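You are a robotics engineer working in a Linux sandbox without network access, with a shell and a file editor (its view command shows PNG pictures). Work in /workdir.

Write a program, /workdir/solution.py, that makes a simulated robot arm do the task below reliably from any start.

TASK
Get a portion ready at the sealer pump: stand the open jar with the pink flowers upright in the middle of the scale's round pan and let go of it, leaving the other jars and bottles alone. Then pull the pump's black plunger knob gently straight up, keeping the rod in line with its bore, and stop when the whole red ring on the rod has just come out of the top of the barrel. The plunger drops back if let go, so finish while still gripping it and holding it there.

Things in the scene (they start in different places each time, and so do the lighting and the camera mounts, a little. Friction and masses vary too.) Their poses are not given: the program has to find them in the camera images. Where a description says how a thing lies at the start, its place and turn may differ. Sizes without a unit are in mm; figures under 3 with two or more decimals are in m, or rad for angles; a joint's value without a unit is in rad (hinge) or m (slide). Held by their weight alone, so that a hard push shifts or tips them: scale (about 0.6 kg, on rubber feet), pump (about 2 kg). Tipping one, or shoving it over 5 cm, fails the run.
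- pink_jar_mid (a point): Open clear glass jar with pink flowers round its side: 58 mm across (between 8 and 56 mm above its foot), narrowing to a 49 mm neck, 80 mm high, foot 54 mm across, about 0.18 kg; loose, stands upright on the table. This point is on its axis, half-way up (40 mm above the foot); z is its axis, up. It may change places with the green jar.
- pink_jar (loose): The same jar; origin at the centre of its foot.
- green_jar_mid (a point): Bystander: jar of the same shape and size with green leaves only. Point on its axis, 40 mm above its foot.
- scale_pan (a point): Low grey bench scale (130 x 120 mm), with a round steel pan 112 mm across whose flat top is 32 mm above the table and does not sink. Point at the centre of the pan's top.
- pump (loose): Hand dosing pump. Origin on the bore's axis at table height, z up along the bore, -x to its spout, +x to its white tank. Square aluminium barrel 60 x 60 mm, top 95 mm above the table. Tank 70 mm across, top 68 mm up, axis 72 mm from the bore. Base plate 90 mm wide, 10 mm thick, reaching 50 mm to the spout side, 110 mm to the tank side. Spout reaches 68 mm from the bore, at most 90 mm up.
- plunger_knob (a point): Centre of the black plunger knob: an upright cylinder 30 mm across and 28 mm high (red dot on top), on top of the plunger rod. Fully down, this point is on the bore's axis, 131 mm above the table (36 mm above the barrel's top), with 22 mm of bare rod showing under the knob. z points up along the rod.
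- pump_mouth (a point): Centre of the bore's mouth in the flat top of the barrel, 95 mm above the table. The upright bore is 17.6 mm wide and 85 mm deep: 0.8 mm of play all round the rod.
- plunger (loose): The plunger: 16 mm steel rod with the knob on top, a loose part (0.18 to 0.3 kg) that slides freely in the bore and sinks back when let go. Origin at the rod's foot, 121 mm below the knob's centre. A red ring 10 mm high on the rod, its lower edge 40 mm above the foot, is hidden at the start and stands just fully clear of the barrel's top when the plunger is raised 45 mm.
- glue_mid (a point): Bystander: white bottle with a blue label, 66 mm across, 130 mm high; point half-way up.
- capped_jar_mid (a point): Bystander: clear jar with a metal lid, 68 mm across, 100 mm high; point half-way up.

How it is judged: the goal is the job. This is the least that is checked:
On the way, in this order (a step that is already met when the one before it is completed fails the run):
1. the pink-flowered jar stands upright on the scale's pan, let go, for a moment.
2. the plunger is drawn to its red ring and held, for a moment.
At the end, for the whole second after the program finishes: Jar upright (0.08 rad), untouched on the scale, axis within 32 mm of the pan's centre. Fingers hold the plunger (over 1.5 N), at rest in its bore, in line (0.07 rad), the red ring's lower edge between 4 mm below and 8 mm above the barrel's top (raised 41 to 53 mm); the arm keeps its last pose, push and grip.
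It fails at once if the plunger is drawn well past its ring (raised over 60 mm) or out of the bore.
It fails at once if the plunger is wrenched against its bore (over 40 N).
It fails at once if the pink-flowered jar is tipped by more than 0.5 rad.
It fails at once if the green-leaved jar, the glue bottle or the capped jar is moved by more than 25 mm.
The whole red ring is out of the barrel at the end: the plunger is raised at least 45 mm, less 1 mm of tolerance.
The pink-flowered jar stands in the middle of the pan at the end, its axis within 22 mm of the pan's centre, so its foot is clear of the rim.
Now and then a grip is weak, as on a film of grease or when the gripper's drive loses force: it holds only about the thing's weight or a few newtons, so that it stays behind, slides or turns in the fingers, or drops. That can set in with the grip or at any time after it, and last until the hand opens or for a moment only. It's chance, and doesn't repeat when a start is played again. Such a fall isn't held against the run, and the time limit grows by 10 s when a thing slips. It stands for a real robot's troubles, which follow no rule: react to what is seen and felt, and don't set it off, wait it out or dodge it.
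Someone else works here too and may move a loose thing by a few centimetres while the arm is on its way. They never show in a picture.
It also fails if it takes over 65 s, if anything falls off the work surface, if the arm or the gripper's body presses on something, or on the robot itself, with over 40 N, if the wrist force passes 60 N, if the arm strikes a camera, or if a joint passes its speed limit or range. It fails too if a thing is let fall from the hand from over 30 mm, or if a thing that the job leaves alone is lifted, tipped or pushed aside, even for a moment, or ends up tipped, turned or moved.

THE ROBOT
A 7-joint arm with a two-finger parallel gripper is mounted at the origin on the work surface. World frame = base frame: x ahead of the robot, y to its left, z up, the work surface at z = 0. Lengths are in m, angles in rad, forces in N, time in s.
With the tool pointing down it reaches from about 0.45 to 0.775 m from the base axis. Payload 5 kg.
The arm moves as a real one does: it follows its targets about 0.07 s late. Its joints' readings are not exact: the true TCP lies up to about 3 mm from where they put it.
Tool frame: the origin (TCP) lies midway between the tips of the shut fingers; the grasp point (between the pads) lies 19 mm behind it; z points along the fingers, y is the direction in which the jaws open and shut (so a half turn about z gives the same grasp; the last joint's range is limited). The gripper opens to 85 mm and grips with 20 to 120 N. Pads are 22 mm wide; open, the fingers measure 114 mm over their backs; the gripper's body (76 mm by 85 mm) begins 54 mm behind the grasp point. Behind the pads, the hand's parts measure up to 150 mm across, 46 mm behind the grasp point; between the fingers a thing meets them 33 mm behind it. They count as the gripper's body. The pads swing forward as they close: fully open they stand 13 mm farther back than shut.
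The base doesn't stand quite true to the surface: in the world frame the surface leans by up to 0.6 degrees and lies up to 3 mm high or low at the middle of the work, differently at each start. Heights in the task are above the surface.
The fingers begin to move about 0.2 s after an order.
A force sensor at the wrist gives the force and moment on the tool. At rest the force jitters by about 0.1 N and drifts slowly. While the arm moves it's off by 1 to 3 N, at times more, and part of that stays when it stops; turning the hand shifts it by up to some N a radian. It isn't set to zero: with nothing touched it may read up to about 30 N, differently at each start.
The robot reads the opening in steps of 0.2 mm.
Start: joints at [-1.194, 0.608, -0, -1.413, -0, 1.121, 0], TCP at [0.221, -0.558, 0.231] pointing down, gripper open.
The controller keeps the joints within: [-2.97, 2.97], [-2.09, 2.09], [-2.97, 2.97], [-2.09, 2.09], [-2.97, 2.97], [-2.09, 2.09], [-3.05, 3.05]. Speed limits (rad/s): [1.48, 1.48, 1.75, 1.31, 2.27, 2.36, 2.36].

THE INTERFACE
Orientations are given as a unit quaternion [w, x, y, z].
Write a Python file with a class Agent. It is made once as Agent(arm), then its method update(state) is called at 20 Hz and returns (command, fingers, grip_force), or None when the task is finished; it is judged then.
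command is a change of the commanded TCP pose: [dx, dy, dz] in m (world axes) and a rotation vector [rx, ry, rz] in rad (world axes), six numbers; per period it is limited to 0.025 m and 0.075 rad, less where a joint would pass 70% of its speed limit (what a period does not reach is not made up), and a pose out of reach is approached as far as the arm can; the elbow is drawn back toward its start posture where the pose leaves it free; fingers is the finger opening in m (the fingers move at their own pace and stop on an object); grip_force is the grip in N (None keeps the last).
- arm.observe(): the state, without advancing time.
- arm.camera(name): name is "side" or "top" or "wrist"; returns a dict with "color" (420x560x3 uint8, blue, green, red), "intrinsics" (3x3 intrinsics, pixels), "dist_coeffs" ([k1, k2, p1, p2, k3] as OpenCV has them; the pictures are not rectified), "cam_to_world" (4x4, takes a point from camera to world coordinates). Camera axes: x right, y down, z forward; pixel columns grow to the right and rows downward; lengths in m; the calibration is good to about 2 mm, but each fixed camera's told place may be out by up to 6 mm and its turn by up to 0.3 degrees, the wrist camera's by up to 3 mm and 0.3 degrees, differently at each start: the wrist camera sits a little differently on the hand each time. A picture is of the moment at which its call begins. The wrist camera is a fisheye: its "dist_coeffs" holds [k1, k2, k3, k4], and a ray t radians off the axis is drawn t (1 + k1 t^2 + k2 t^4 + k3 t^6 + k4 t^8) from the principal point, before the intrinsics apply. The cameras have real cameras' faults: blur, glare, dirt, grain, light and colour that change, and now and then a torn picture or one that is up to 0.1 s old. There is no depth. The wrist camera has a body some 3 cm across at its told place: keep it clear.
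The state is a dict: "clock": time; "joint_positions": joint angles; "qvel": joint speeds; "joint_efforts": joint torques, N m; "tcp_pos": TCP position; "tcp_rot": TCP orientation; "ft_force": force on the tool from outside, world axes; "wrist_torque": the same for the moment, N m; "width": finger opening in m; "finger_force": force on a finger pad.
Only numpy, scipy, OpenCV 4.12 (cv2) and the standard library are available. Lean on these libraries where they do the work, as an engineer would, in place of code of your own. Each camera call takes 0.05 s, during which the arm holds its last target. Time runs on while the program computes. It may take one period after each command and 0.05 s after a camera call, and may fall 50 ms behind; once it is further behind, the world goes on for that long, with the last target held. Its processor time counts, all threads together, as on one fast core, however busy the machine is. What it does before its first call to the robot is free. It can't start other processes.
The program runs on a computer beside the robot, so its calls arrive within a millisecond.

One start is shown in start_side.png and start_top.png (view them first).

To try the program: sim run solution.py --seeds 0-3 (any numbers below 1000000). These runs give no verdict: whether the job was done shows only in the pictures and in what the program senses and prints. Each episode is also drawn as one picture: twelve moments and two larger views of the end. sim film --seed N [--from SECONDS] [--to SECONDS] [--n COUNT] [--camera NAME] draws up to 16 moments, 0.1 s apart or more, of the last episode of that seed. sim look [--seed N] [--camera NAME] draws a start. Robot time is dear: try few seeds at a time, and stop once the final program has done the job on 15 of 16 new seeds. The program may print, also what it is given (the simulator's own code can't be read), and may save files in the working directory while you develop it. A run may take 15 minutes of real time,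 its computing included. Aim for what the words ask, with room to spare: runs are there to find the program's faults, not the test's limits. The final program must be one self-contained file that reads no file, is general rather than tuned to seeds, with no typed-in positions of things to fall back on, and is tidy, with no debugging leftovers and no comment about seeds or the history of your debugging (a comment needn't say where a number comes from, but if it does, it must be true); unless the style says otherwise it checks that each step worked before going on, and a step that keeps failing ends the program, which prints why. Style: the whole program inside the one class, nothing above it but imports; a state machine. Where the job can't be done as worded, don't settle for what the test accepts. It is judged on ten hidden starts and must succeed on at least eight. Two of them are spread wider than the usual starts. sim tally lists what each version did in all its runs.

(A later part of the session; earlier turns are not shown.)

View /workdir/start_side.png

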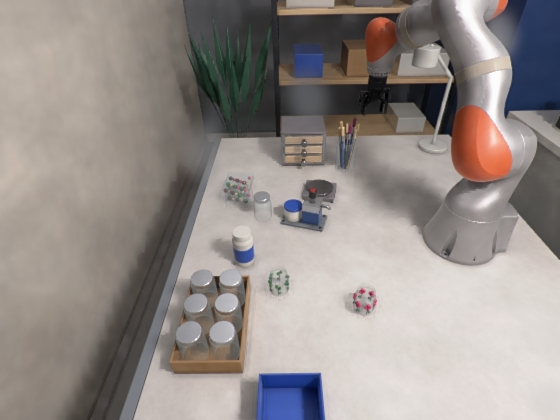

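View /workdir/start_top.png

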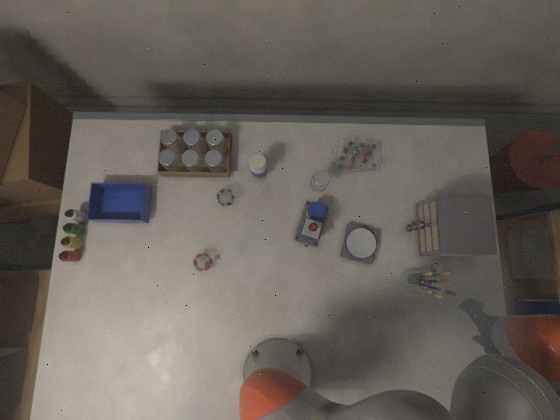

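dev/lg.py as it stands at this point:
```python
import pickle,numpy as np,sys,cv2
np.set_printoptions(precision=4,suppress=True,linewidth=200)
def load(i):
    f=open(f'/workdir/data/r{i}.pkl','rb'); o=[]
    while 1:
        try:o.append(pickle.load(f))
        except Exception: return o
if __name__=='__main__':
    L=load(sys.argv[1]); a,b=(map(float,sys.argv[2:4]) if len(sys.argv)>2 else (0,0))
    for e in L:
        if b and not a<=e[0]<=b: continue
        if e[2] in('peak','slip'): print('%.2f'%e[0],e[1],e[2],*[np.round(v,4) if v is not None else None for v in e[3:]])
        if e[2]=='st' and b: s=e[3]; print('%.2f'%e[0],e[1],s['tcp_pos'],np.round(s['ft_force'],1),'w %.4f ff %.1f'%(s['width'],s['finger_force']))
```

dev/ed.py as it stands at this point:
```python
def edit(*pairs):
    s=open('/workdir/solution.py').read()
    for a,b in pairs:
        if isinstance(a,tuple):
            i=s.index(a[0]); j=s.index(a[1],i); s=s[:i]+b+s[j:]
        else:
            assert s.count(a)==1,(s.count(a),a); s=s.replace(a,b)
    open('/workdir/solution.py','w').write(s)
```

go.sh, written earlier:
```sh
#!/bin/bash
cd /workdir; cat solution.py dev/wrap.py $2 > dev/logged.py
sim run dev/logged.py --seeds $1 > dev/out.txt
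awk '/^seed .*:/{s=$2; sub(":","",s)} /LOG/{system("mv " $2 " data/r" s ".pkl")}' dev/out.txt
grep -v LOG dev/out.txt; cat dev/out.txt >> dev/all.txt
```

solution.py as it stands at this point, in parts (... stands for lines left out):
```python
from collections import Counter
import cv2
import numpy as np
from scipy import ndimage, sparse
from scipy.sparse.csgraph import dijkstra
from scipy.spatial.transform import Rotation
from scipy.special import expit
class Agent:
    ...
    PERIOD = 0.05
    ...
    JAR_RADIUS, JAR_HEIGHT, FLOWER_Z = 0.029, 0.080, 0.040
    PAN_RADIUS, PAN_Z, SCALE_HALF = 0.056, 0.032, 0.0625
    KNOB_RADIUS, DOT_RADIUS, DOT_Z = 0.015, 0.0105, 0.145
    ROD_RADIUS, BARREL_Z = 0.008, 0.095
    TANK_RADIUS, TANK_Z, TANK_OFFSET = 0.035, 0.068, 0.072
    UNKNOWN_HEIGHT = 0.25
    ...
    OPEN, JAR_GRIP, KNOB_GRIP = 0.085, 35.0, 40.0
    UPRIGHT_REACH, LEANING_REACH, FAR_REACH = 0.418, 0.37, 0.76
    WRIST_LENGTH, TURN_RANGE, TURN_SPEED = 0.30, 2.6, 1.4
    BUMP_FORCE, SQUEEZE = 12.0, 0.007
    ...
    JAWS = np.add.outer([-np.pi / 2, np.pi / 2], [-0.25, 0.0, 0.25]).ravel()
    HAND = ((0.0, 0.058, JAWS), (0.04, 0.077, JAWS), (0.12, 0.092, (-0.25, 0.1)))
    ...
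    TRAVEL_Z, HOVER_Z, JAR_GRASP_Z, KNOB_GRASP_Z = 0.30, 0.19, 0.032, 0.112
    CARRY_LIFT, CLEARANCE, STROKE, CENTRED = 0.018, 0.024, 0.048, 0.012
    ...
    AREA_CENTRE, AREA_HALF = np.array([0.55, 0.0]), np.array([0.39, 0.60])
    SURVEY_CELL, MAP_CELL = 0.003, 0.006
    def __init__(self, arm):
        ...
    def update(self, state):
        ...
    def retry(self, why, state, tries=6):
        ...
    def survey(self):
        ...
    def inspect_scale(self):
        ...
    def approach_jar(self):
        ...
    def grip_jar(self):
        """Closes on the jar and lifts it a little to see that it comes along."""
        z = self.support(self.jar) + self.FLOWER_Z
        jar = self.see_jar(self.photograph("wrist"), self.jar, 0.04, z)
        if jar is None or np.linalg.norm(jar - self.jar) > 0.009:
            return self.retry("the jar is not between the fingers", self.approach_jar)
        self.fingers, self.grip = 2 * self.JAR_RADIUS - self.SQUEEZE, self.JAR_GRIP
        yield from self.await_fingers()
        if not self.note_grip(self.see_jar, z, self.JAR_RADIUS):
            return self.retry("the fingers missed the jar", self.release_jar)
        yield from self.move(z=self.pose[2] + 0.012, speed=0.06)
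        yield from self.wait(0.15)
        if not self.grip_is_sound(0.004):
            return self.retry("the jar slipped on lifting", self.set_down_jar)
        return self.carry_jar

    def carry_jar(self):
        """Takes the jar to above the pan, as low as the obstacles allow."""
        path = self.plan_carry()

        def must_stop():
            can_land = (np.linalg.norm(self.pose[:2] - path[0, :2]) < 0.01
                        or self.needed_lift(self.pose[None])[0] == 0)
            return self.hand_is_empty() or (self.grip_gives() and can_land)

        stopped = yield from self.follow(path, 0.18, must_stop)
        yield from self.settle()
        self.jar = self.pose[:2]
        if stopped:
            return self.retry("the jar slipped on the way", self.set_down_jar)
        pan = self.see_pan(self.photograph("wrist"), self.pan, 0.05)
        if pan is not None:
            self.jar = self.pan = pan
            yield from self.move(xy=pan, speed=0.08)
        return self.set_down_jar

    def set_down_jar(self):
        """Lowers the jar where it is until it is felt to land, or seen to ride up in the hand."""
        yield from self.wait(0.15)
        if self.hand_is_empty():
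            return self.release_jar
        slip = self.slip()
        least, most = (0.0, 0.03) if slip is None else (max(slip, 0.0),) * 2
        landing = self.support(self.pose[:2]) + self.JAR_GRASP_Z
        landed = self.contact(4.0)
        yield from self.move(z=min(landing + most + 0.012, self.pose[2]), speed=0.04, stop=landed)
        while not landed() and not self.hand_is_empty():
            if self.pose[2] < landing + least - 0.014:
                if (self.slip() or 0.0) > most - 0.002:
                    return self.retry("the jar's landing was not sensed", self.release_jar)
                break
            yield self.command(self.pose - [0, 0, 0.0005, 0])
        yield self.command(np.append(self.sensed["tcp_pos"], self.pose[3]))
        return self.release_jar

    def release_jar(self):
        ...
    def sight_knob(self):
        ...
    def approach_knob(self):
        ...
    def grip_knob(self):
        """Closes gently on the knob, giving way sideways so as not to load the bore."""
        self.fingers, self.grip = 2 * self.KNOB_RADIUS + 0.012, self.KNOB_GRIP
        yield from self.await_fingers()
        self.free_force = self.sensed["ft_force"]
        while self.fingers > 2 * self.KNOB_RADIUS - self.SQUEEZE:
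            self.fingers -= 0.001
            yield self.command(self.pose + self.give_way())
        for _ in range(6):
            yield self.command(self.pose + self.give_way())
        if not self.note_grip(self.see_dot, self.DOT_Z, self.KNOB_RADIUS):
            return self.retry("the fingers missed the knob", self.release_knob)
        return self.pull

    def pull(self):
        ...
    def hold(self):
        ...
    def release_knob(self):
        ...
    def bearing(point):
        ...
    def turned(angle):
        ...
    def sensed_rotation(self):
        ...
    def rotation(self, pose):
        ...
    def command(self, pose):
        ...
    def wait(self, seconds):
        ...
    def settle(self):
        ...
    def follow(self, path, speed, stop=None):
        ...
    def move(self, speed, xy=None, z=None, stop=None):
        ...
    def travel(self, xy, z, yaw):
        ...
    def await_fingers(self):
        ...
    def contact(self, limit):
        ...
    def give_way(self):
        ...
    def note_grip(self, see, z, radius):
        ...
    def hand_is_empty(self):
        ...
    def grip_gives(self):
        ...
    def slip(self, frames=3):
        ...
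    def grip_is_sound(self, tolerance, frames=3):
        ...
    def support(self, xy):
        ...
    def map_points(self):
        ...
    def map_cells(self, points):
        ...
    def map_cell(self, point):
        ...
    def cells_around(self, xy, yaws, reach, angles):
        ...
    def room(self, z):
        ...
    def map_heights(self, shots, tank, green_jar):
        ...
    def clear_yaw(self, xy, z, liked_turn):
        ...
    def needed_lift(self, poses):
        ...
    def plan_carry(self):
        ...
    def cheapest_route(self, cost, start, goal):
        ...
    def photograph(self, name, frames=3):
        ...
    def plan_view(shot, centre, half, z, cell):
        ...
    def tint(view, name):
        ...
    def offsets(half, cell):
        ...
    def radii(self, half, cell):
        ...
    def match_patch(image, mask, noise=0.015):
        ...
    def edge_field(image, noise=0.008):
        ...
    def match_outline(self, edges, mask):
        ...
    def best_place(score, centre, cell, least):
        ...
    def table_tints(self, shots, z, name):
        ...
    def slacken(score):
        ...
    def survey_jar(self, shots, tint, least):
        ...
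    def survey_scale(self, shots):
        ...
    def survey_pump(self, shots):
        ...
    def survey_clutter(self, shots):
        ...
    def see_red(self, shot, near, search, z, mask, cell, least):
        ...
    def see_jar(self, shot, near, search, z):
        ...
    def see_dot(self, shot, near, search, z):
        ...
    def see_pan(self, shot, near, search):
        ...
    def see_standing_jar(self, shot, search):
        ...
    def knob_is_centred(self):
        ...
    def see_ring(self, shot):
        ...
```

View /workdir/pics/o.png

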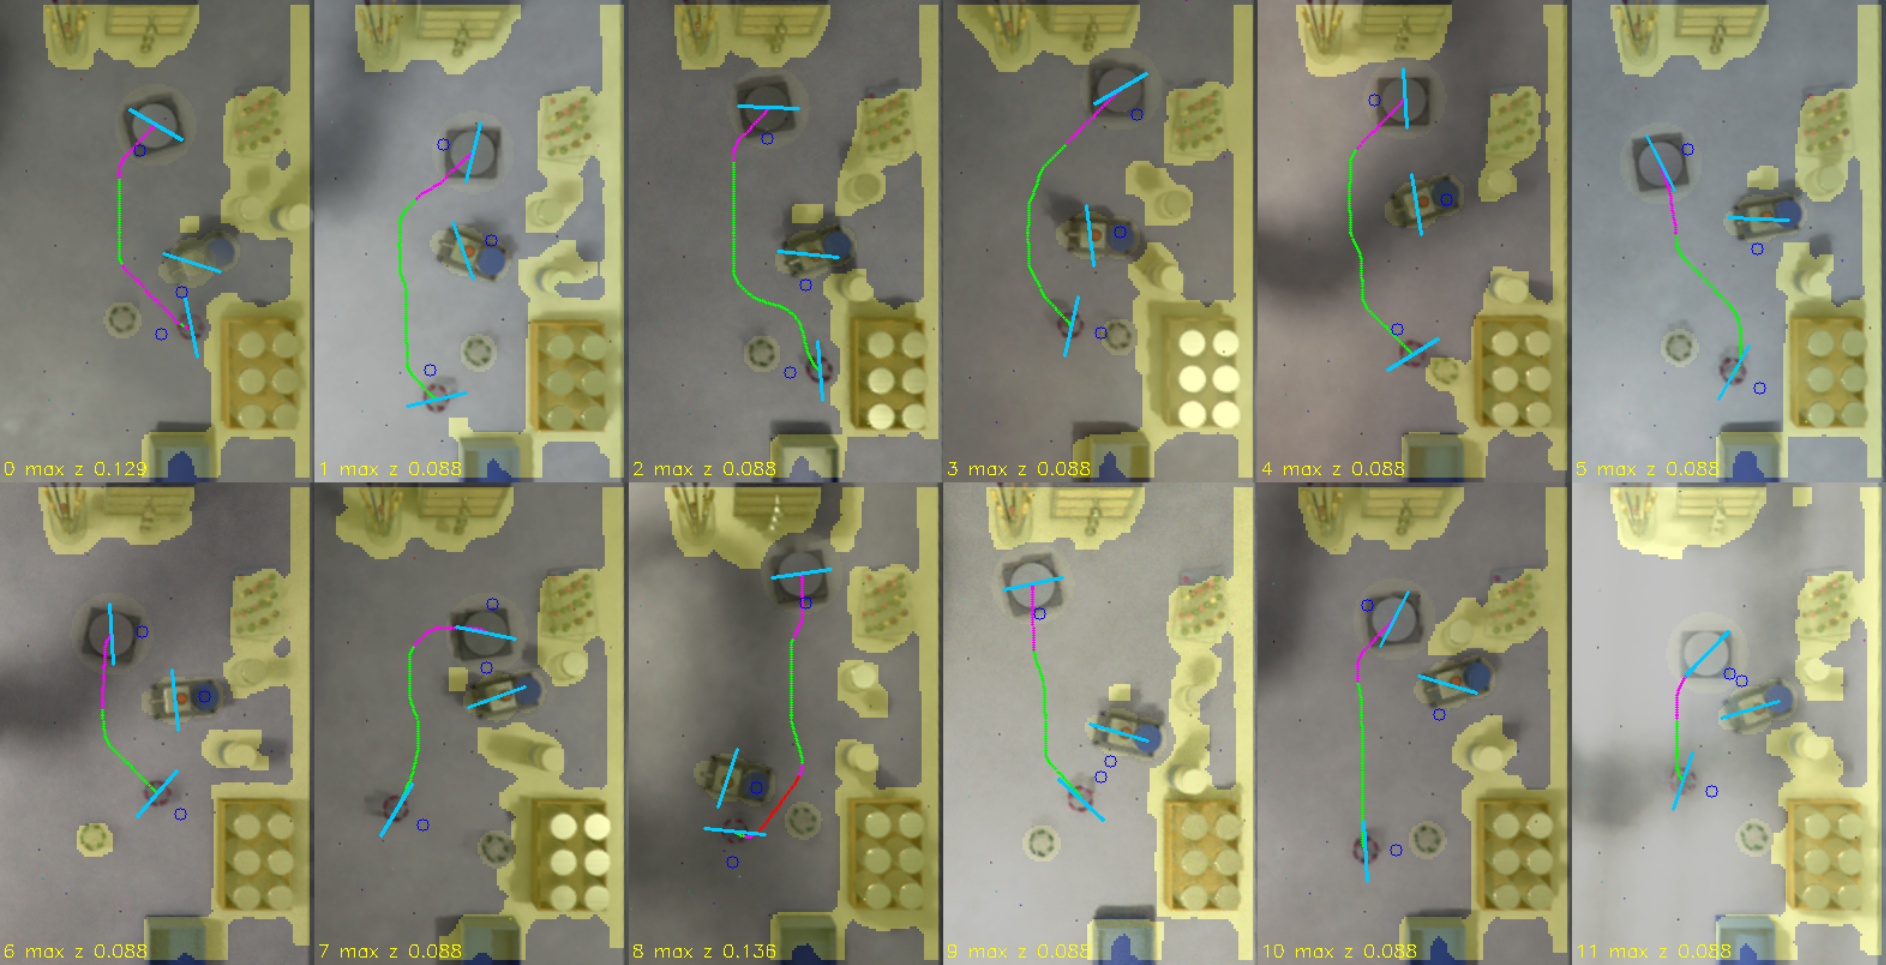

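```bash
cd /workdir; dev/go.sh 5,6,10 dev/inj.py; python3 dev/lg.py 5 0 60 | awk '$2!=p{print l; print} {p=$2; l=$0}' | grep ff
```

```text
seed 5: ran (43.38 s, 0.17 s of it while the program computed)
  peaks (forces smoothed over 0.04 s; joint_speed as a share of its limit): {'wrist_N': 25.55, 'joint_speed': 0.54}
  printed:
    carry_jar: the jar slipped on the way; trying again.
    Placed: the jar stands 6 mm from the pan's centre.
    Done: the plunger is held 47.9 mm up, its red ring showing.
    survey@0.0 inspect_scale@0.1 approach_jar@3.0 grip_jar@9.9 carry_jar@11.4 set_down_jar@13.7 release_jar@14.1 approach_jar@16.0 grip_jar@21.4 carry_jar@22.9 set_down_jar@25.8 release_jar@28.1 sight_knob@29.9 approach_knob@34.1 grip_knob@36.6 pull@38.7 hold@41.4 None@42.1
seed 6: ran (43.42 s, 0.17 s of it while the program computed)
  peaks (forces smoothed over 0.04 s; joint_speed as a share of its limit): {'wrist_N': 30.95, 'joint_speed': 0.52}
  printed:
    carry_jar: the jar slipped on the way; trying again.
    Placed: the jar stands 2 mm from the pan's centre.
    Done: the plunger is held 48.0 mm up, its red ring showing.
    survey@0.0 inspect_scale@0.1 approach_jar@3.0 grip_jar@9.7 carry_jar@11.2 set_down_jar@12.6 release_jar@13.0 approach_jar@14.8 grip_jar@20.4 carry_jar@21.9 set_down_jar@24.8 release_jar@27.0 sight_knob@28.8 approach_knob@34.2 grip_knob@36.6 pull@38.7 hold@41.4 None@42.1
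seed 10: ran (43.98 s, 0.17 s of it while the program computed)
  peaks (forces smoothed over 0.04 s; joint_speed as a share of its limit): {'wrist_N': 32.18, 'joint_speed': 0.56}
  printed:
    carry_jar: the jar slipped on the way; trying again.
    Placed: the jar stands 1 mm from the pan's centre.
    Done: the plunger is held 47.9 mm up, its red ring showing.
    survey@0.0 inspect_scale@0.1 approach_jar@3.0 grip_jar@10.3 carry_jar@11.8 set_down_jar@13.8 release_jar@14.2 approach_jar@16.0 grip_jar@20.6 carry_jar@22.1 set_down_jar@25.3 release_jar@27.6 sight_knob@29.4 approach_knob@34.7 grip_knob@37.2 pull@39.3 hold@42.0 None@42.7
seed 5 drawn, picture: /workdir/pics/film_29_5.png
seed 6 drawn, picture: /workdir/pics/film_29_6.png
seed 10 drawn, picture: /workdir/pics/film_29_10.png
3 run
0.00 survey [ 0.2208 -0.5579  0.2313] [  2.9 -14.5  -2.8] w 0.0854 ff 0.0
0.05 inspect_scale [ 0.2208 -0.5579  0.2313] [  2.6 -14.6  -2.7] w 0.0854 ff 0.0
3.02 approach_jar [ 0.3791 -0.1944  0.3   ] [  2.6 -14.8  -2.7] w 0.0849 ff 0.0
9.82 approach_jar [0.5631 0.3257 0.032 ] [  2.6 -15.2  -2.6] w 0.0849 ff 0.0
11.38 carry_jar [0.5631 0.3257 0.044 ] [  2.8 -15.3  -4.4] w 0.0571 ff 37.5
13.62 carry_jar [0.4571 0.0629 0.0501] [  2.2 -16.    2.8] w 0.0559 ff 35.9
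13.68 set_down_jar [0.4572 0.0629 0.0501] [  2.3 -15.9   2.7] w 0.0559 ff 35.9
14.07 set_down_jar [0.4573 0.063  0.0498] [  0.8 -17.6  20.3] w 0.0559 ff 37.6
14.12 release_jar [0.4574 0.063  0.0497] [ -0.5 -16.3  24.5] w 0.0559 ff 38.1
15.97 approach_jar [0.4573 0.063  0.19  ] [  2.8 -15.2  -2.7] w 0.0849 ff 0.0
21.38 approach_jar [0.4577 0.0609 0.032 ] [  2.9 -14.9  -2.5] w 0.0849 ff 0.0
22.93 carry_jar [0.4577 0.0608 0.044 ] [  2.6 -14.9  -4.3] w 0.0564 ff 37.4
25.73 carry_jar [ 0.3813 -0.2056  0.088 ] [  3.3 -15.1  -4.1] w 0.0564 ff 37.4
25.77 set_down_jar [ 0.3813 -0.2067  0.088 ] [  2.9 -15.6  -3.7] w 0.0564 ff 37.4
28.07 set_down_jar [ 0.3813 -0.2071  0.0625] [  2.6 -14.9   1.7] w 0.0564 ff 38.0
28.12 release_jar [ 0.3814 -0.2071  0.0624] [  0.8 -13.6  15. ] w 0.0564 ff 39.0
29.88 sight_knob [ 0.3813 -0.2071  0.19  ] [  2.6 -14.8  -2.8] w 0.0849 ff 0.0
34.12 approach_knob [ 0.6223 -0.0554  0.19  ] [  3.3 -15.6  -2.7] w 0.0849 ff 0.0
36.58 grip_knob [ 0.6234 -0.0573  0.112 ] [  3.2 -15.7  -2.6] w 0.0849 ff 0.0
38.67 pull [ 0.6235 -0.0573  0.1121] [  2.7 -15.6   0.8] w 0.0290 ff 39.1
41.38 hold [ 0.6233 -0.0572  0.1597] [  3.1 -16.   -5.4] w 0.0290 ff 39.6
41.73 hold [ 0.6233 -0.0573  0.1599] [  3.1 -15.7  -5.3] w 0.0290 ff 39.6
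42.08 None [ 0.6233 -0.0572  0.1599] [  3.1 -15.6  -5.3] w 0.0290 ff 39.6
```

```bash
cd /workdir; cat > dev/pb.py <<'EOF'
from lg import *
for i in sys.argv[1:]:
    L=load(i); P=lambda s,l:[e[6] for e in L if e[2]=='peak' and e[1]==s and e[5]==l][-1]
    a,b,c,j=P('inspect_scale',.002),P('carry_jar',.002),P('release_jar',.002),P('release_jar',.001)
    y=[e for e in L if e[2]=='st' and e[1]=='release_jar'][-1][4][3]; R=np.array([[np.cos(y),np.sin(y)],[-np.sin(y),np.cos(y)]])
    z=[e for e in L if e[2]=='st' and e[1]=='set_down_jar'][-1][4][2]
    f=lambda v:np.round(R@v*1000,1)
    print(i,'miss in-hand',f(j-c),'with first',f(j-c+a-b),'with mean',f(j-c+(a-b)/2),'landing z %.4f'%z)
EOF
python3 dev/pb.py 0 1 2 3 4 5 6 7 8 9 10 11
```

```text
0 miss in-hand [ 0.8 -1.2] with first [6.5 0.8] with mean [ 3.7 -0.2] landing z 0.0649
1 miss in-hand [1.4 2.6] with first [0.  0.3] with mean [0.7 1.5] landing z 0.0646
2 miss in-hand [ 4.8 -0.1] with first [0.4 2.4] with mean [2.6 1.1] landing z 0.0601
3 miss in-hand [5.5 1.2] with first [-0.  0.] with mean [2.7 0.6] landing z 0.0645
4 miss in-hand [-1.3  0.4] with first [0.2 1.4] with mean [-0.5  0.9] landing z 0.0689
5 miss in-hand [ 6.3 -1. ] with first [-2.8  6.2] with mean [1.8 2.6] landing z 0.0625
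6 miss in-hand [ 0.4 -1.5] with first [ 1.8 -1.8] with mean [ 1.1 -1.7] landing z 0.0642
7 miss in-hand [1.7 1.3] with first [1.2 1.6] with mean [1.4 1.4] landing z 0.0624
8 miss in-hand [0.9 0.5] with first [0.  1.3] with mean [0.5 0.9] landing z 0.0650
9 miss in-hand [-1.4 -1.2] with first [ 0.2 -0.3] with mean [-0.6 -0.8] landing z 0.0672
10 miss in-hand [0.7 0.5] with first [ 2.9 -4.1] with mean [ 1.8 -1.8] landing z 0.0630
11 miss in-hand [ 1.1 -1.3] with first [-2.3 -5.2] with mean [-0.6 -3.2] landing z 0.0660
```

```bash
cd /workdir; cat > dev/e5.py <<'EOF'
from ed import edit
edit(
('''            self.jar = self.pan = pan
            yield from self.move(xy=pan, speed=0.08)
''','''            scale_moved = np.linalg.norm(pan - self.pan) > 0.016
            self.jar = self.pan = pan if scale_moved else (pan + self.pan) / 2
            yield from self.move(xy=self.pan, speed=0.08)
'''),
('''        landed = self.contact(4.0)
''','''        borne = self.sensed["ft_force"][2] > self.free_force[2] + 2.0
        if borne and self.pose[2] < landing + most + 0.012:
            return self.release_jar
        landed = self.contact(4.0)
'''),
('''        self.fingers, self.grip = 2 * self.JAR_RADIUS''','''        self.free_force = self.sensed["ft_force"]
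        self.fingers, self.grip = 2 * self.JAR_RADIUS'''),
('self.pose - [0, 0, 0.0005, 0]','self.pose - [0, 0, 0.0004, 0]'),
)
EOF
python3 dev/e5.py; sed -n 1,490p solution.py; awk 'length>100' solution.py
```

```text
from collections import Counter

import cv2
import numpy as np
from scipy import ndimage, sparse
from scipy.sparse.csgraph import dijkstra
from scipy.spatial.transform import Rotation
from scipy.special import expit


class Agent:
    """Stands the pink jar on the scale, then draws the plunger to its red ring.

    A state machine: each state is a generator that yields one command per period
    and returns the next state. A pose is [x, y, z, yaw] of the TCP, tool down.
    Things are found in plan views: pictures warped onto a level plane.
    """

    PERIOD = 0.05

    # The things; heights are above the table.
    JAR_RADIUS, JAR_HEIGHT, FLOWER_Z = 0.029, 0.080, 0.040
    PAN_RADIUS, PAN_Z, SCALE_HALF = 0.056, 0.032, 0.0625
    KNOB_RADIUS, DOT_RADIUS, DOT_Z = 0.015, 0.0105, 0.145
    ROD_RADIUS, BARREL_Z = 0.008, 0.095
    TANK_RADIUS, TANK_Z, TANK_OFFSET = 0.035, 0.068, 0.072
    UNKNOWN_HEIGHT = 0.25

    # Arm and hand.
    OPEN, JAR_GRIP, KNOB_GRIP = 0.085, 35.0, 40.0
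    UPRIGHT_REACH, LEANING_REACH, FAR_REACH = 0.418, 0.37, 0.76
    WRIST_LENGTH, TURN_RANGE, TURN_SPEED = 0.30, 2.6, 1.4
    BUMP_FORCE, SQUEEZE = 12.0, 0.007
    # Fingers, knuckles and camera: height above the TCP, reach, angles from tool x.
    JAWS = np.add.outer([-np.pi / 2, np.pi / 2], [-0.25, 0.0, 0.25]).ravel()
    HAND = ((0.0, 0.058, JAWS), (0.04, 0.077, JAWS), (0.12, 0.092, (-0.25, 0.1)))

    # TCP heights, and other working distances.
    TRAVEL_Z, HOVER_Z, JAR_GRASP_Z, KNOB_GRASP_Z = 0.30, 0.19, 0.032, 0.112
    CARRY_LIFT, CLEARANCE, STROKE, CENTRED = 0.018, 0.024, 0.048, 0.012

    # The part of the table that is searched, and the cell sizes of its maps.
    AREA_CENTRE, AREA_HALF = np.array([0.55, 0.0]), np.array([0.39, 0.60])
    SURVEY_CELL, MAP_CELL = 0.003, 0.006

    def __init__(self, arm):
        cv2.setNumThreads(1)
        self.arm = arm
        self.sensed = arm.observe()
        ahead = self.sensed_rotation().apply([1, 0, 0])
        self.pose = np.append(self.sensed["tcp_pos"], self.bearing(ahead))
        self.home = self.pose
        self.fingers, self.grip = self.OPEN, self.JAR_GRIP
        self.failures = Counter()
        self.jar = self.pan = self.knob = None
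        self.heights = None
        self.camera_bias = np.zeros(2)
        self.held = None
        self.free_force = None
        self.state = self.survey
        self.steps = self.state()

    def update(self, state):
        self.sensed = state
        while self.state is not None:
            try:
                return next(self.steps), self.fingers, self.grip
            except StopIteration as finished:
                self.state = finished.value
                self.steps = self.state() if self.state else None
        return None

    def retry(self, why, state, tries=6):
        """Counts a fall-back to another state; too many of the same end the program."""
        name = self.state.__name__
        self.failures[name, state] += 1
        if self.failures[name, state] >= tries:
            print(f"Giving up: {name} failed {tries} times: {why}.")
            return None
        print(f"{name}: {why}; trying again.")
        return state

    # ------------------------------------------------------------------ states

    def survey(self):
        """With the arm out of the fixed cameras' way, finds the things and maps the obstacles."""
        if self.pose is not self.home:
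            yield from self.travel(self.home[:2], self.TRAVEL_Z, self.home[3])
        yield from self.wait(self.PERIOD)
        shots = self.photograph("top"), self.photograph("side")
        self.jar = self.survey_jar(shots, "red", 0.8)
        self.pan = self.survey_scale(shots)
        self.knob, tank = self.survey_pump(shots)
        for name, place in (("pink jar", self.jar), ("scale", self.pan), ("pump", self.knob)):
            if place is None:
                return self.retry(f"the {name} is not to be seen", self.survey)
        self.heights = self.map_heights(shots, tank, self.survey_jar(shots, "green", 0.7))
        return self.inspect_scale

    def inspect_scale(self):
        """Measures the pan's centre with the wrist camera."""
        yield from self.travel(self.pan, self.TRAVEL_Z, self.bearing(self.pan))
        pan = self.see_pan(self.photograph("wrist"), self.pan, 0.05)
        if pan is None:
            return self.retry("the pan is not under the hand", self.survey, tries=3)
        self.pan = pan
        return self.approach_jar

    def approach_jar(self):
        """Lowers the open hand round the jar, looking again on the way down."""
        yaw = self.clear_yaw(self.jar, self.JAR_GRASP_Z, self.pose[3] - self.bearing(self.pose))
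        yield from self.travel(self.jar, self.HOVER_Z, yaw)
        for search, allowed, height in ((0.12, 0.02, 0.125), (0.06, 0.01, self.JAR_HEIGHT),
                                        (0.06, 0.006, self.JAR_GRASP_Z)):
            jar = self.see_standing_jar(self.photograph("wrist"), search)
            if jar is None:
                return self.retry("no upright jar is under the hand", self.survey, tries=3)
            shift, self.jar = np.linalg.norm(jar - self.jar), jar
            if shift > allowed:
                return self.retry("the jar is not where it was", self.approach_jar)
            yield from self.move(xy=jar, speed=0.1)
            z = self.support(jar) + height
            if (yield from self.move(z=z, speed=0.1, stop=self.contact(self.BUMP_FORCE))):
                return self.retry("the hand met something", self.approach_jar)
            yield from self.settle()
        return self.grip_jar

    def grip_jar(self):
        """Closes on the jar and lifts it a little to see that it comes along."""
        z = self.support(self.jar) + self.FLOWER_Z
        jar = self.see_jar(self.photograph("wrist"), self.jar, 0.04, z)
        if jar is None or np.linalg.norm(jar - self.jar) > 0.009:
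            return self.retry("the jar is not between the fingers", self.approach_jar)
        self.free_force = self.sensed["ft_force"]
        self.fingers, self.grip = 2 * self.JAR_RADIUS - self.SQUEEZE, self.JAR_GRIP
        yield from self.await_fingers()
        if not self.note_grip(self.see_jar, z, self.JAR_RADIUS):
            return self.retry("the fingers missed the jar", self.release_jar)
        yield from self.move(z=self.pose[2] + 0.012, speed=0.06)
        yield from self.wait(0.15)
        if not self.grip_is_sound(0.004):
            return self.retry("the jar slipped on lifting", self.set_down_jar)
        return self.carry_jar

    def carry_jar(self):
        """Takes the jar to above the pan, as low as the obstacles allow."""
        path = self.plan_carry()

        def must_stop():
            can_land = (np.linalg.norm(self.pose[:2] - path[0, :2]) < 0.01
                        or self.needed_lift(self.pose[None])[0] == 0)
            return self.hand_is_empty() or (self.grip_gives() and can_land)

        stopped = yield from self.follow(path, 0.18, must_stop)
        yield from self.settle()
        self.jar = self.pose[:2]
        if stopped:
            return self.retry("the jar slipped on the way", self.set_down_jar)
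        pan = self.see_pan(self.photograph("wrist"), self.pan, 0.05)
        if pan is not None:
            scale_moved = np.linalg.norm(pan - self.pan) > 0.016
            self.jar = self.pan = pan if scale_moved else (pan + self.pan) / 2
            yield from self.move(xy=self.pan, speed=0.08)
        return self.set_down_jar

    def set_down_jar(self):
        """Lowers the jar where it is until it is felt to land, or seen to ride up in the hand."""
        yield from self.wait(0.15)
        if self.hand_is_empty():
            return self.release_jar
        slip = self.slip()
        least, most = (0.0, 0.03) if slip is None else (max(slip, 0.0),) * 2
        landing = self.support(self.pose[:2]) + self.JAR_GRASP_Z
        borne = self.sensed["ft_force"][2] > self.free_force[2] + 2.0
        if borne and self.pose[2] < landing + most + 0.012:
            return self.release_jar
        landed = self.contact(4.0)
        yield from self.move(z=min(landing + most + 0.012, self.pose[2]), speed=0.04, stop=landed)
        while not landed() and not self.hand_is_empty():
            if self.pose[2] < landing + least - 0.014:
                if (self.slip() or 0.0) > most - 0.002:
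                    return self.retry("the jar's landing was not sensed", self.release_jar)
                break
            yield self.command(self.pose - [0, 0, 0.0004, 0])
        yield self.command(np.append(self.sensed["tcp_pos"], self.pose[3]))
        return self.release_jar

    def release_jar(self):
        """Lets go, rises clear and checks that the jar stands in the pan's middle."""
        self.fingers = self.OPEN
        yield from self.await_fingers()
        if self.sensed["width"] < self.OPEN - 0.005:
            return self.retry("the fingers do not open", self.release_jar)
        yield from self.travel(self.pose[:2], self.HOVER_Z, self.pose[3])
        shot = self.photograph("wrist")
        jar = self.see_standing_jar(shot, 0.12)
        if jar is None:
            return self.retry("no upright jar is to be seen", self.survey)
        self.jar = jar
        if not self.support(jar):
            return self.approach_jar
        pan = self.see_pan(shot, self.pan, 0.05)
        self.pan = self.pan if pan is None else pan
        miss = np.linalg.norm(jar - self.pan)
        report = f"the jar stands {miss * 1000:.0f} mm from the pan's centre"
        if miss > self.CENTRED:
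            return self.retry(report, self.approach_jar)
        print(f"Placed: {report}.")
        return self.sight_knob

    def sight_knob(self):
        """Sights the knob at three yaws, which parts its place from the camera's error."""
        yaw = self.clear_yaw(self.knob, self.KNOB_GRASP_Z, 0.0)
        side = -1.0 if yaw > self.bearing(self.knob) else 1.0
        above, rows, sightings = self.knob, [], []
        for turn in (1.8, 0.9, 0.0):
            yield from self.travel(above, self.HOVER_Z, yaw + side * turn)
            dot = self.see_dot(self.photograph("wrist"), above, 0.06, self.DOT_Z)
            if dot is None:
                return self.retry("the knob is not under the hand", self.sight_knob)
            rows.append(np.hstack([np.eye(2), self.turned(self.pose[3])]))
            sightings.append(dot)
        fit, misfit, _, _ = np.linalg.lstsq(np.vstack(rows), np.hstack(sightings), rcond=None)
        if np.sqrt(misfit[0]) > 0.002:
            return self.retry("the sightings of the knob disagree", self.sight_knob)
        self.knob, self.camera_bias = fit[:2], fit[2:]
        return self.approach_knob

    def approach_knob(self):
        """Lowers the open hand round the knob, checking that the pump stays put."""
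        for z in (self.DOT_Z, self.KNOB_GRASP_Z):
            yield from self.move(xy=self.knob, speed=0.1)
            bumped = yield from self.move(z=z, speed=0.1, stop=self.contact(self.BUMP_FORCE))
            if not bumped:
                yield from self.settle()
            if bumped or not self.knob_is_centred():
                yield from self.move(z=self.HOVER_Z, speed=0.15)
                return self.retry("the knob is not where it was", self.approach_knob)
        return self.grip_knob

    def grip_knob(self):
        """Closes gently on the knob, giving way sideways so as not to load the bore."""
        self.fingers, self.grip = 2 * self.KNOB_RADIUS + 0.012, self.KNOB_GRIP
        yield from self.await_fingers()
        self.free_force = self.sensed["ft_force"]
        while self.fingers > 2 * self.KNOB_RADIUS - self.SQUEEZE:
            self.fingers -= 0.001
            yield self.command(self.pose + self.give_way())
        for _ in range(6):
            yield self.command(self.pose + self.give_way())
        if not self.note_grip(self.see_dot, self.DOT_Z, self.KNOB_RADIUS):
            return self.retry("the fingers missed the knob", self.release_knob)
        return self.pull

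    def pull(self):
        """Draws the plunger up by the stroke, watching for the knob to slip or the rod to bind."""
        doubts = 0
        while self.pose[2] < self.KNOB_GRASP_Z + self.STROKE - 1e-4:
            rise = self.pose[2] - self.KNOB_GRASP_Z
            step = min(0.0025, 0.0005 + rise / 3, 0.0002 + (self.STROKE - rise) / 3)
            yield self.command(self.pose + self.give_way() + [0, 0, step, 0])
            if np.linalg.norm(self.sensed["ft_force"] - self.free_force) > self.BUMP_FORCE:
                return self.retry("the rod binds in its bore", self.release_knob)
            doubts = 0 if self.grip_is_sound(0.003, frames=1) else doubts + 1
            if doubts >= 3:
                return self.retry("the knob slipped", self.release_knob)
        return self.hold

    def hold(self):
        """Finishes once the plunger is held at its height and the red ring shows."""
        for _ in range(6):
            yield self.command(self.pose + self.give_way())
        ring_shows = self.see_ring(self.photograph("wrist"))
        slip = self.slip()
        yield from self.wait(self.PERIOD)
        if slip is None or abs(slip) > 0.002 or self.grip_gives():
            return self.retry("the knob slipped", self.release_knob)
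        if not ring_shows:
            return self.retry("the plunger is up but its red ring cannot be made out", self.hold)
        raised = self.sensed["tcp_pos"][2] - self.KNOB_GRASP_Z - slip
        print(f"Done: the plunger is held {raised * 1000:.1f} mm up, its red ring showing.")
        return None

    def release_knob(self):
        """Lets the plunger down gently and opens the hand for a fresh grip."""
        seated = self.contact(8.0)
        while self.pose[2] > self.KNOB_GRASP_Z + 0.003 and not seated():
            slip = self.slip(frames=1) or 0.0
            if self.hand_is_empty() or self.pose[2] - slip < self.KNOB_GRASP_Z + 0.006:
                break
            yield self.command(self.pose - [0, 0, 0.003, 0])
        self.fingers = self.OPEN
        yield from self.await_fingers()
        return self.approach_knob

    # ------------------------------------------------------------------ motion

    @staticmethod
    def bearing(point):
        return np.arctan2(point[1], point[0])

    @staticmethod
    def turned(angle):
        return Rotation.from_euler("z", angle).as_matrix()[:2, :2]

    def sensed_rotation(self):
        return Rotation.from_quat(self.sensed["tcp_rot"], scalar_first=True)

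    def rotation(self, pose):
        """Tool down, but leaning outward where the elbow could not fold far enough."""
        reach = np.linalg.norm(pose[:2])
        lean = max(self.UPRIGHT_REACH - reach, 0.0) / self.WRIST_LENGTH
        axis = np.array([-pose[1], pose[0], 0.0]) / reach
        return Rotation.from_rotvec(lean * axis) * Rotation.from_euler("xz", [np.pi, pose[3]])

    def command(self, pose):
        """The command that takes the target to this pose."""
        turn = self.rotation(pose) * self.rotation(self.pose).inv()
        shift = pose[:3] - self.pose[:3]
        self.pose = pose
        return np.concatenate([shift, turn.as_rotvec()])

    def wait(self, seconds):
        for _ in range(round(seconds / self.PERIOD)):
            yield np.zeros(6)

    def settle(self):
        """Comes to rest, making up any motion that the controller cut short."""
        for _ in range(4):
            yield from self.wait(0.25)
            shift = self.pose[:3] - self.sensed["tcp_pos"]
            turn = (self.rotation(self.pose) * self.sensed_rotation().inv()).as_rotvec()
            if np.linalg.norm(shift) < 0.001 and np.linalg.norm(turn) < 0.005:
                return
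            if np.abs(self.sensed["qvel"]).max() < 0.01:
                yield np.concatenate([shift, turn])

    def follow(self, path, speed, stop=None):
        """Eases along a row of poses; returns whether stop() ended the motion."""
        legs = np.diff(path, axis=0)
        turns = np.maximum(np.abs(legs[:, 3]), np.abs(legs[:, 3] - np.diff(self.bearing(path.T))))
        times = np.maximum(np.linalg.norm(legs[:, :3], axis=1) / speed, turns / self.TURN_SPEED)
        times = np.append(0.0, np.cumsum(times))
        if times[-1] < 0.002:
            return False
        pace = np.convolve(np.ones(int(times[-1] / self.PERIOD) + 1), np.hanning(8)[1:-1])
        for time in np.cumsum(pace) / pace.sum() * times[-1]:
            yield self.command(np.array([np.interp(time, times, axis) for axis in path.T]))
            if stop and stop():
                return True
        return False

    def move(self, speed, xy=None, z=None, stop=None):
        """Moves in a straight line."""
        goal = self.pose.copy()
        goal[:2] = goal[:2] if xy is None else xy
        goal[2] = goal[2] if z is None else z
        return (yield from self.follow(np.array([self.pose, goal]), speed, stop))

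    def travel(self, xy, z, yaw):
        """Rises to z if below it, then swings round the base to the given pose."""
        if self.pose[2] < z:
            yield from self.move(z=z, speed=0.2)
        start = [np.linalg.norm(self.pose[:2]), self.bearing(self.pose), *self.pose[2:]]
        goal = [np.linalg.norm(xy), self.bearing(xy), z, yaw]
        reach, bearing, *rest = np.linspace(start, goal, 50).T
        yield from self.follow(
            np.column_stack([reach * np.cos(bearing), reach * np.sin(bearing), *rest]), 0.3)
        yield from self.settle()

    def await_fingers(self):
        """Waits for the fingers to start and to stop again."""
        yield from self.wait(0.3)
        for _ in range(20):
            width = self.sensed["width"]
            yield from self.wait(0.1)
            if abs(self.sensed["width"] - width) < 0.0003:
                return

    # ---------------------------------------------------------- touch and grip

    def contact(self, limit):
        """A test for an upward push on the tool, counted from the present reading."""
        zero = self.sensed["ft_force"][2]
        return lambda: self.sensed["ft_force"][2] - zero > limit

    def give_way(self):
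        """A small level step along any sideways force on the tool."""
        force = (self.sensed["ft_force"] - self.free_force)[:2]
        excess = force - np.clip(force, -2.0, 2.0)
        return np.append(np.clip(excess * 4e-5, -3e-4, 3e-4), [0.0, 0.0])

    def note_grip(self, see, z, radius):
        """Records how a fresh grip looks and feels; returns whether it holds the thing."""
        shot = self.photograph("wrist")
        self.held = {"see": see, "z": z, "camera": shot["cam_to_world"],
                     "place": see(shot, self.pose[:2], 0.02, z),
                     "width": self.sensed["width"], "force": self.sensed["finger_force"]}
        return self.held["place"] is not None and abs(self.held["width"] - 2 * radius) < 0.004

    def hand_is_empty(self):
        return self.sensed["width"] < self.fingers + 0.001

    def grip_gives(self):
        return (abs(self.sensed["width"] - self.held["width"]) > 0.002
                or self.sensed["finger_force"] < 0.6 * self.grip)

    def slip(self, frames=3):
        """How far the held thing has slid down in the hand, or None if it is not seen."""
        camera, place, z = self.held["camera"], self.held["place"], self.held["z"]
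        shot = dict(self.photograph("wrist", frames), cam_to_world=camera)
        seen = self.held["see"](shot, place, 0.03, z)
        if seen is None:
            return None
        eye = camera[:3, 3]
        return (eye[2] - z) * (np.linalg.norm(place - eye[:2]) / np.linalg.norm(seen - eye[:2]) - 1)

    def grip_is_sound(self, tolerance, frames=3):
        slip = self.slip(frames)
        return slip is not None and abs(slip) < tolerance and not self.grip_gives()

    # ---------------------------------------------------------------- planning

    def support(self, xy):
        """Height of what a jar at xy would stand on."""
        return self.PAN_Z if np.linalg.norm(xy - self.pan) < self.PAN_RADIUS else 0.0

    def map_points(self):
        columns, rows = np.round(2 * self.AREA_HALF / self.MAP_CELL).astype(int) + 1
        cells = np.dstack(np.meshgrid(np.arange(columns), np.arange(rows)))
        return cells * self.MAP_CELL + self.AREA_CENTRE - self.AREA_HALF

    def map_cells(self, points):
        """Fractional (rows, columns) of points in the obstacle map."""
        return ((points - self.AREA_CENTRE + self.AREA_HALF) / self.MAP_CELL).T[::-1]

    def map_cell(self, point):
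        return tuple(np.round(self.map_cells(point)).astype(int))

    def cells_around(self, xy, yaws, reach, angles):
        """Map cells at `reach` from xy: one row per yaw, one column per angle from it."""
        headings = np.add.outer(angles, yaws)
        return self.map_cells(xy + reach * np.dstack([np.cos(headings), np.sin(headings)]))

    def room(self, z):
        """Each cell's distance from what reaches up to z; negative inside it."""
        free = self.heights < z
        distance = ndimage.distance_transform_edt
        return (distance(free) - distance(~free)) * self.MAP_CELL

    def map_heights(self, shots, tank, green_jar):
        """Obstacle heights: the known things as discs, anything else that is seen as tall."""
        along = (tank - self.knob) / np.linalg.norm(tank - self.knob)
        discs = [(self.jar, self.JAR_RADIUS, 0.0),
                 (self.pan, 0.085, self.PAN_Z),
                 (self.knob, self.KNOB_RADIUS, self.DOT_Z),
                 (self.knob, 0.043, self.BARREL_Z),
                 (self.knob - 0.053 * along, 0.015, 0.090),
                 (self.knob - 0.005 * along, 0.060, 0.010),
                 (tank, self.TANK_RADIUS, self.TANK_Z),
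                 (tank, 0.055, 0.010)]
        if green_jar is not None and np.linalg.norm(green_jar - self.jar) > 2 * self.JAR_RADIUS:
            discs.append((green_jar, self.JAR_RADIUS, self.JAR_HEIGHT))
        points = self.map_points()
        unknown = ndimage.binary_closing(self.survey_clutter(shots), iterations=2)
        heights = np.zeros(unknown.shape, np.float32)
        for centre, radius, height in discs:
            gap = np.linalg.norm(points - centre, axis=2) - radius
            unknown &= gap > 0.018
            heights = np.maximum(heights, np.float32(height) * (gap < 0.018))
        heights[ndimage.binary_opening(unknown, np.ones((6, 6)))] = self.UNKNOWN_HEIGHT
        return heights

    def clear_yaw(self, xy, z, liked_turn):
        """The yaw that leaves the open hand most room with its TCP at (xy, z)."""
        z += self.support(xy)
        turns = np.linspace(-self.TURN_RANGE, self.TURN_RANGE, 53)
        yaws = self.bearing(xy) + turns
        score = -0.1 * np.abs(turns - liked_turn)
        for above, reach, angles in self.HAND:
            cells = self.cells_around(xy, yaws, reach, angles)
            room = ndimage.map_coordinates(self.room(z + above - 0.01), cells, order=1)
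            score -= np.exp(-room.min(axis=1) / 0.025)
        return yaws[np.argmax(score)]

    def needed_lift(self, poses):
        """How high the jar's foot must be at each pose for jar and hand to clear the things."""
        jar = (-self.JAR_GRASP_Z, self.JAR_RADIUS + 0.004, np.arange(12) * np.pi / 6)
        lift = np.zeros(len(poses))
        for above, reach, angles in (jar, *self.HAND):
        squares = [np.abs(np.tensordot(self.turned(angle), offsets, 1)).max(axis=0) < self.SCALE_HALF
```

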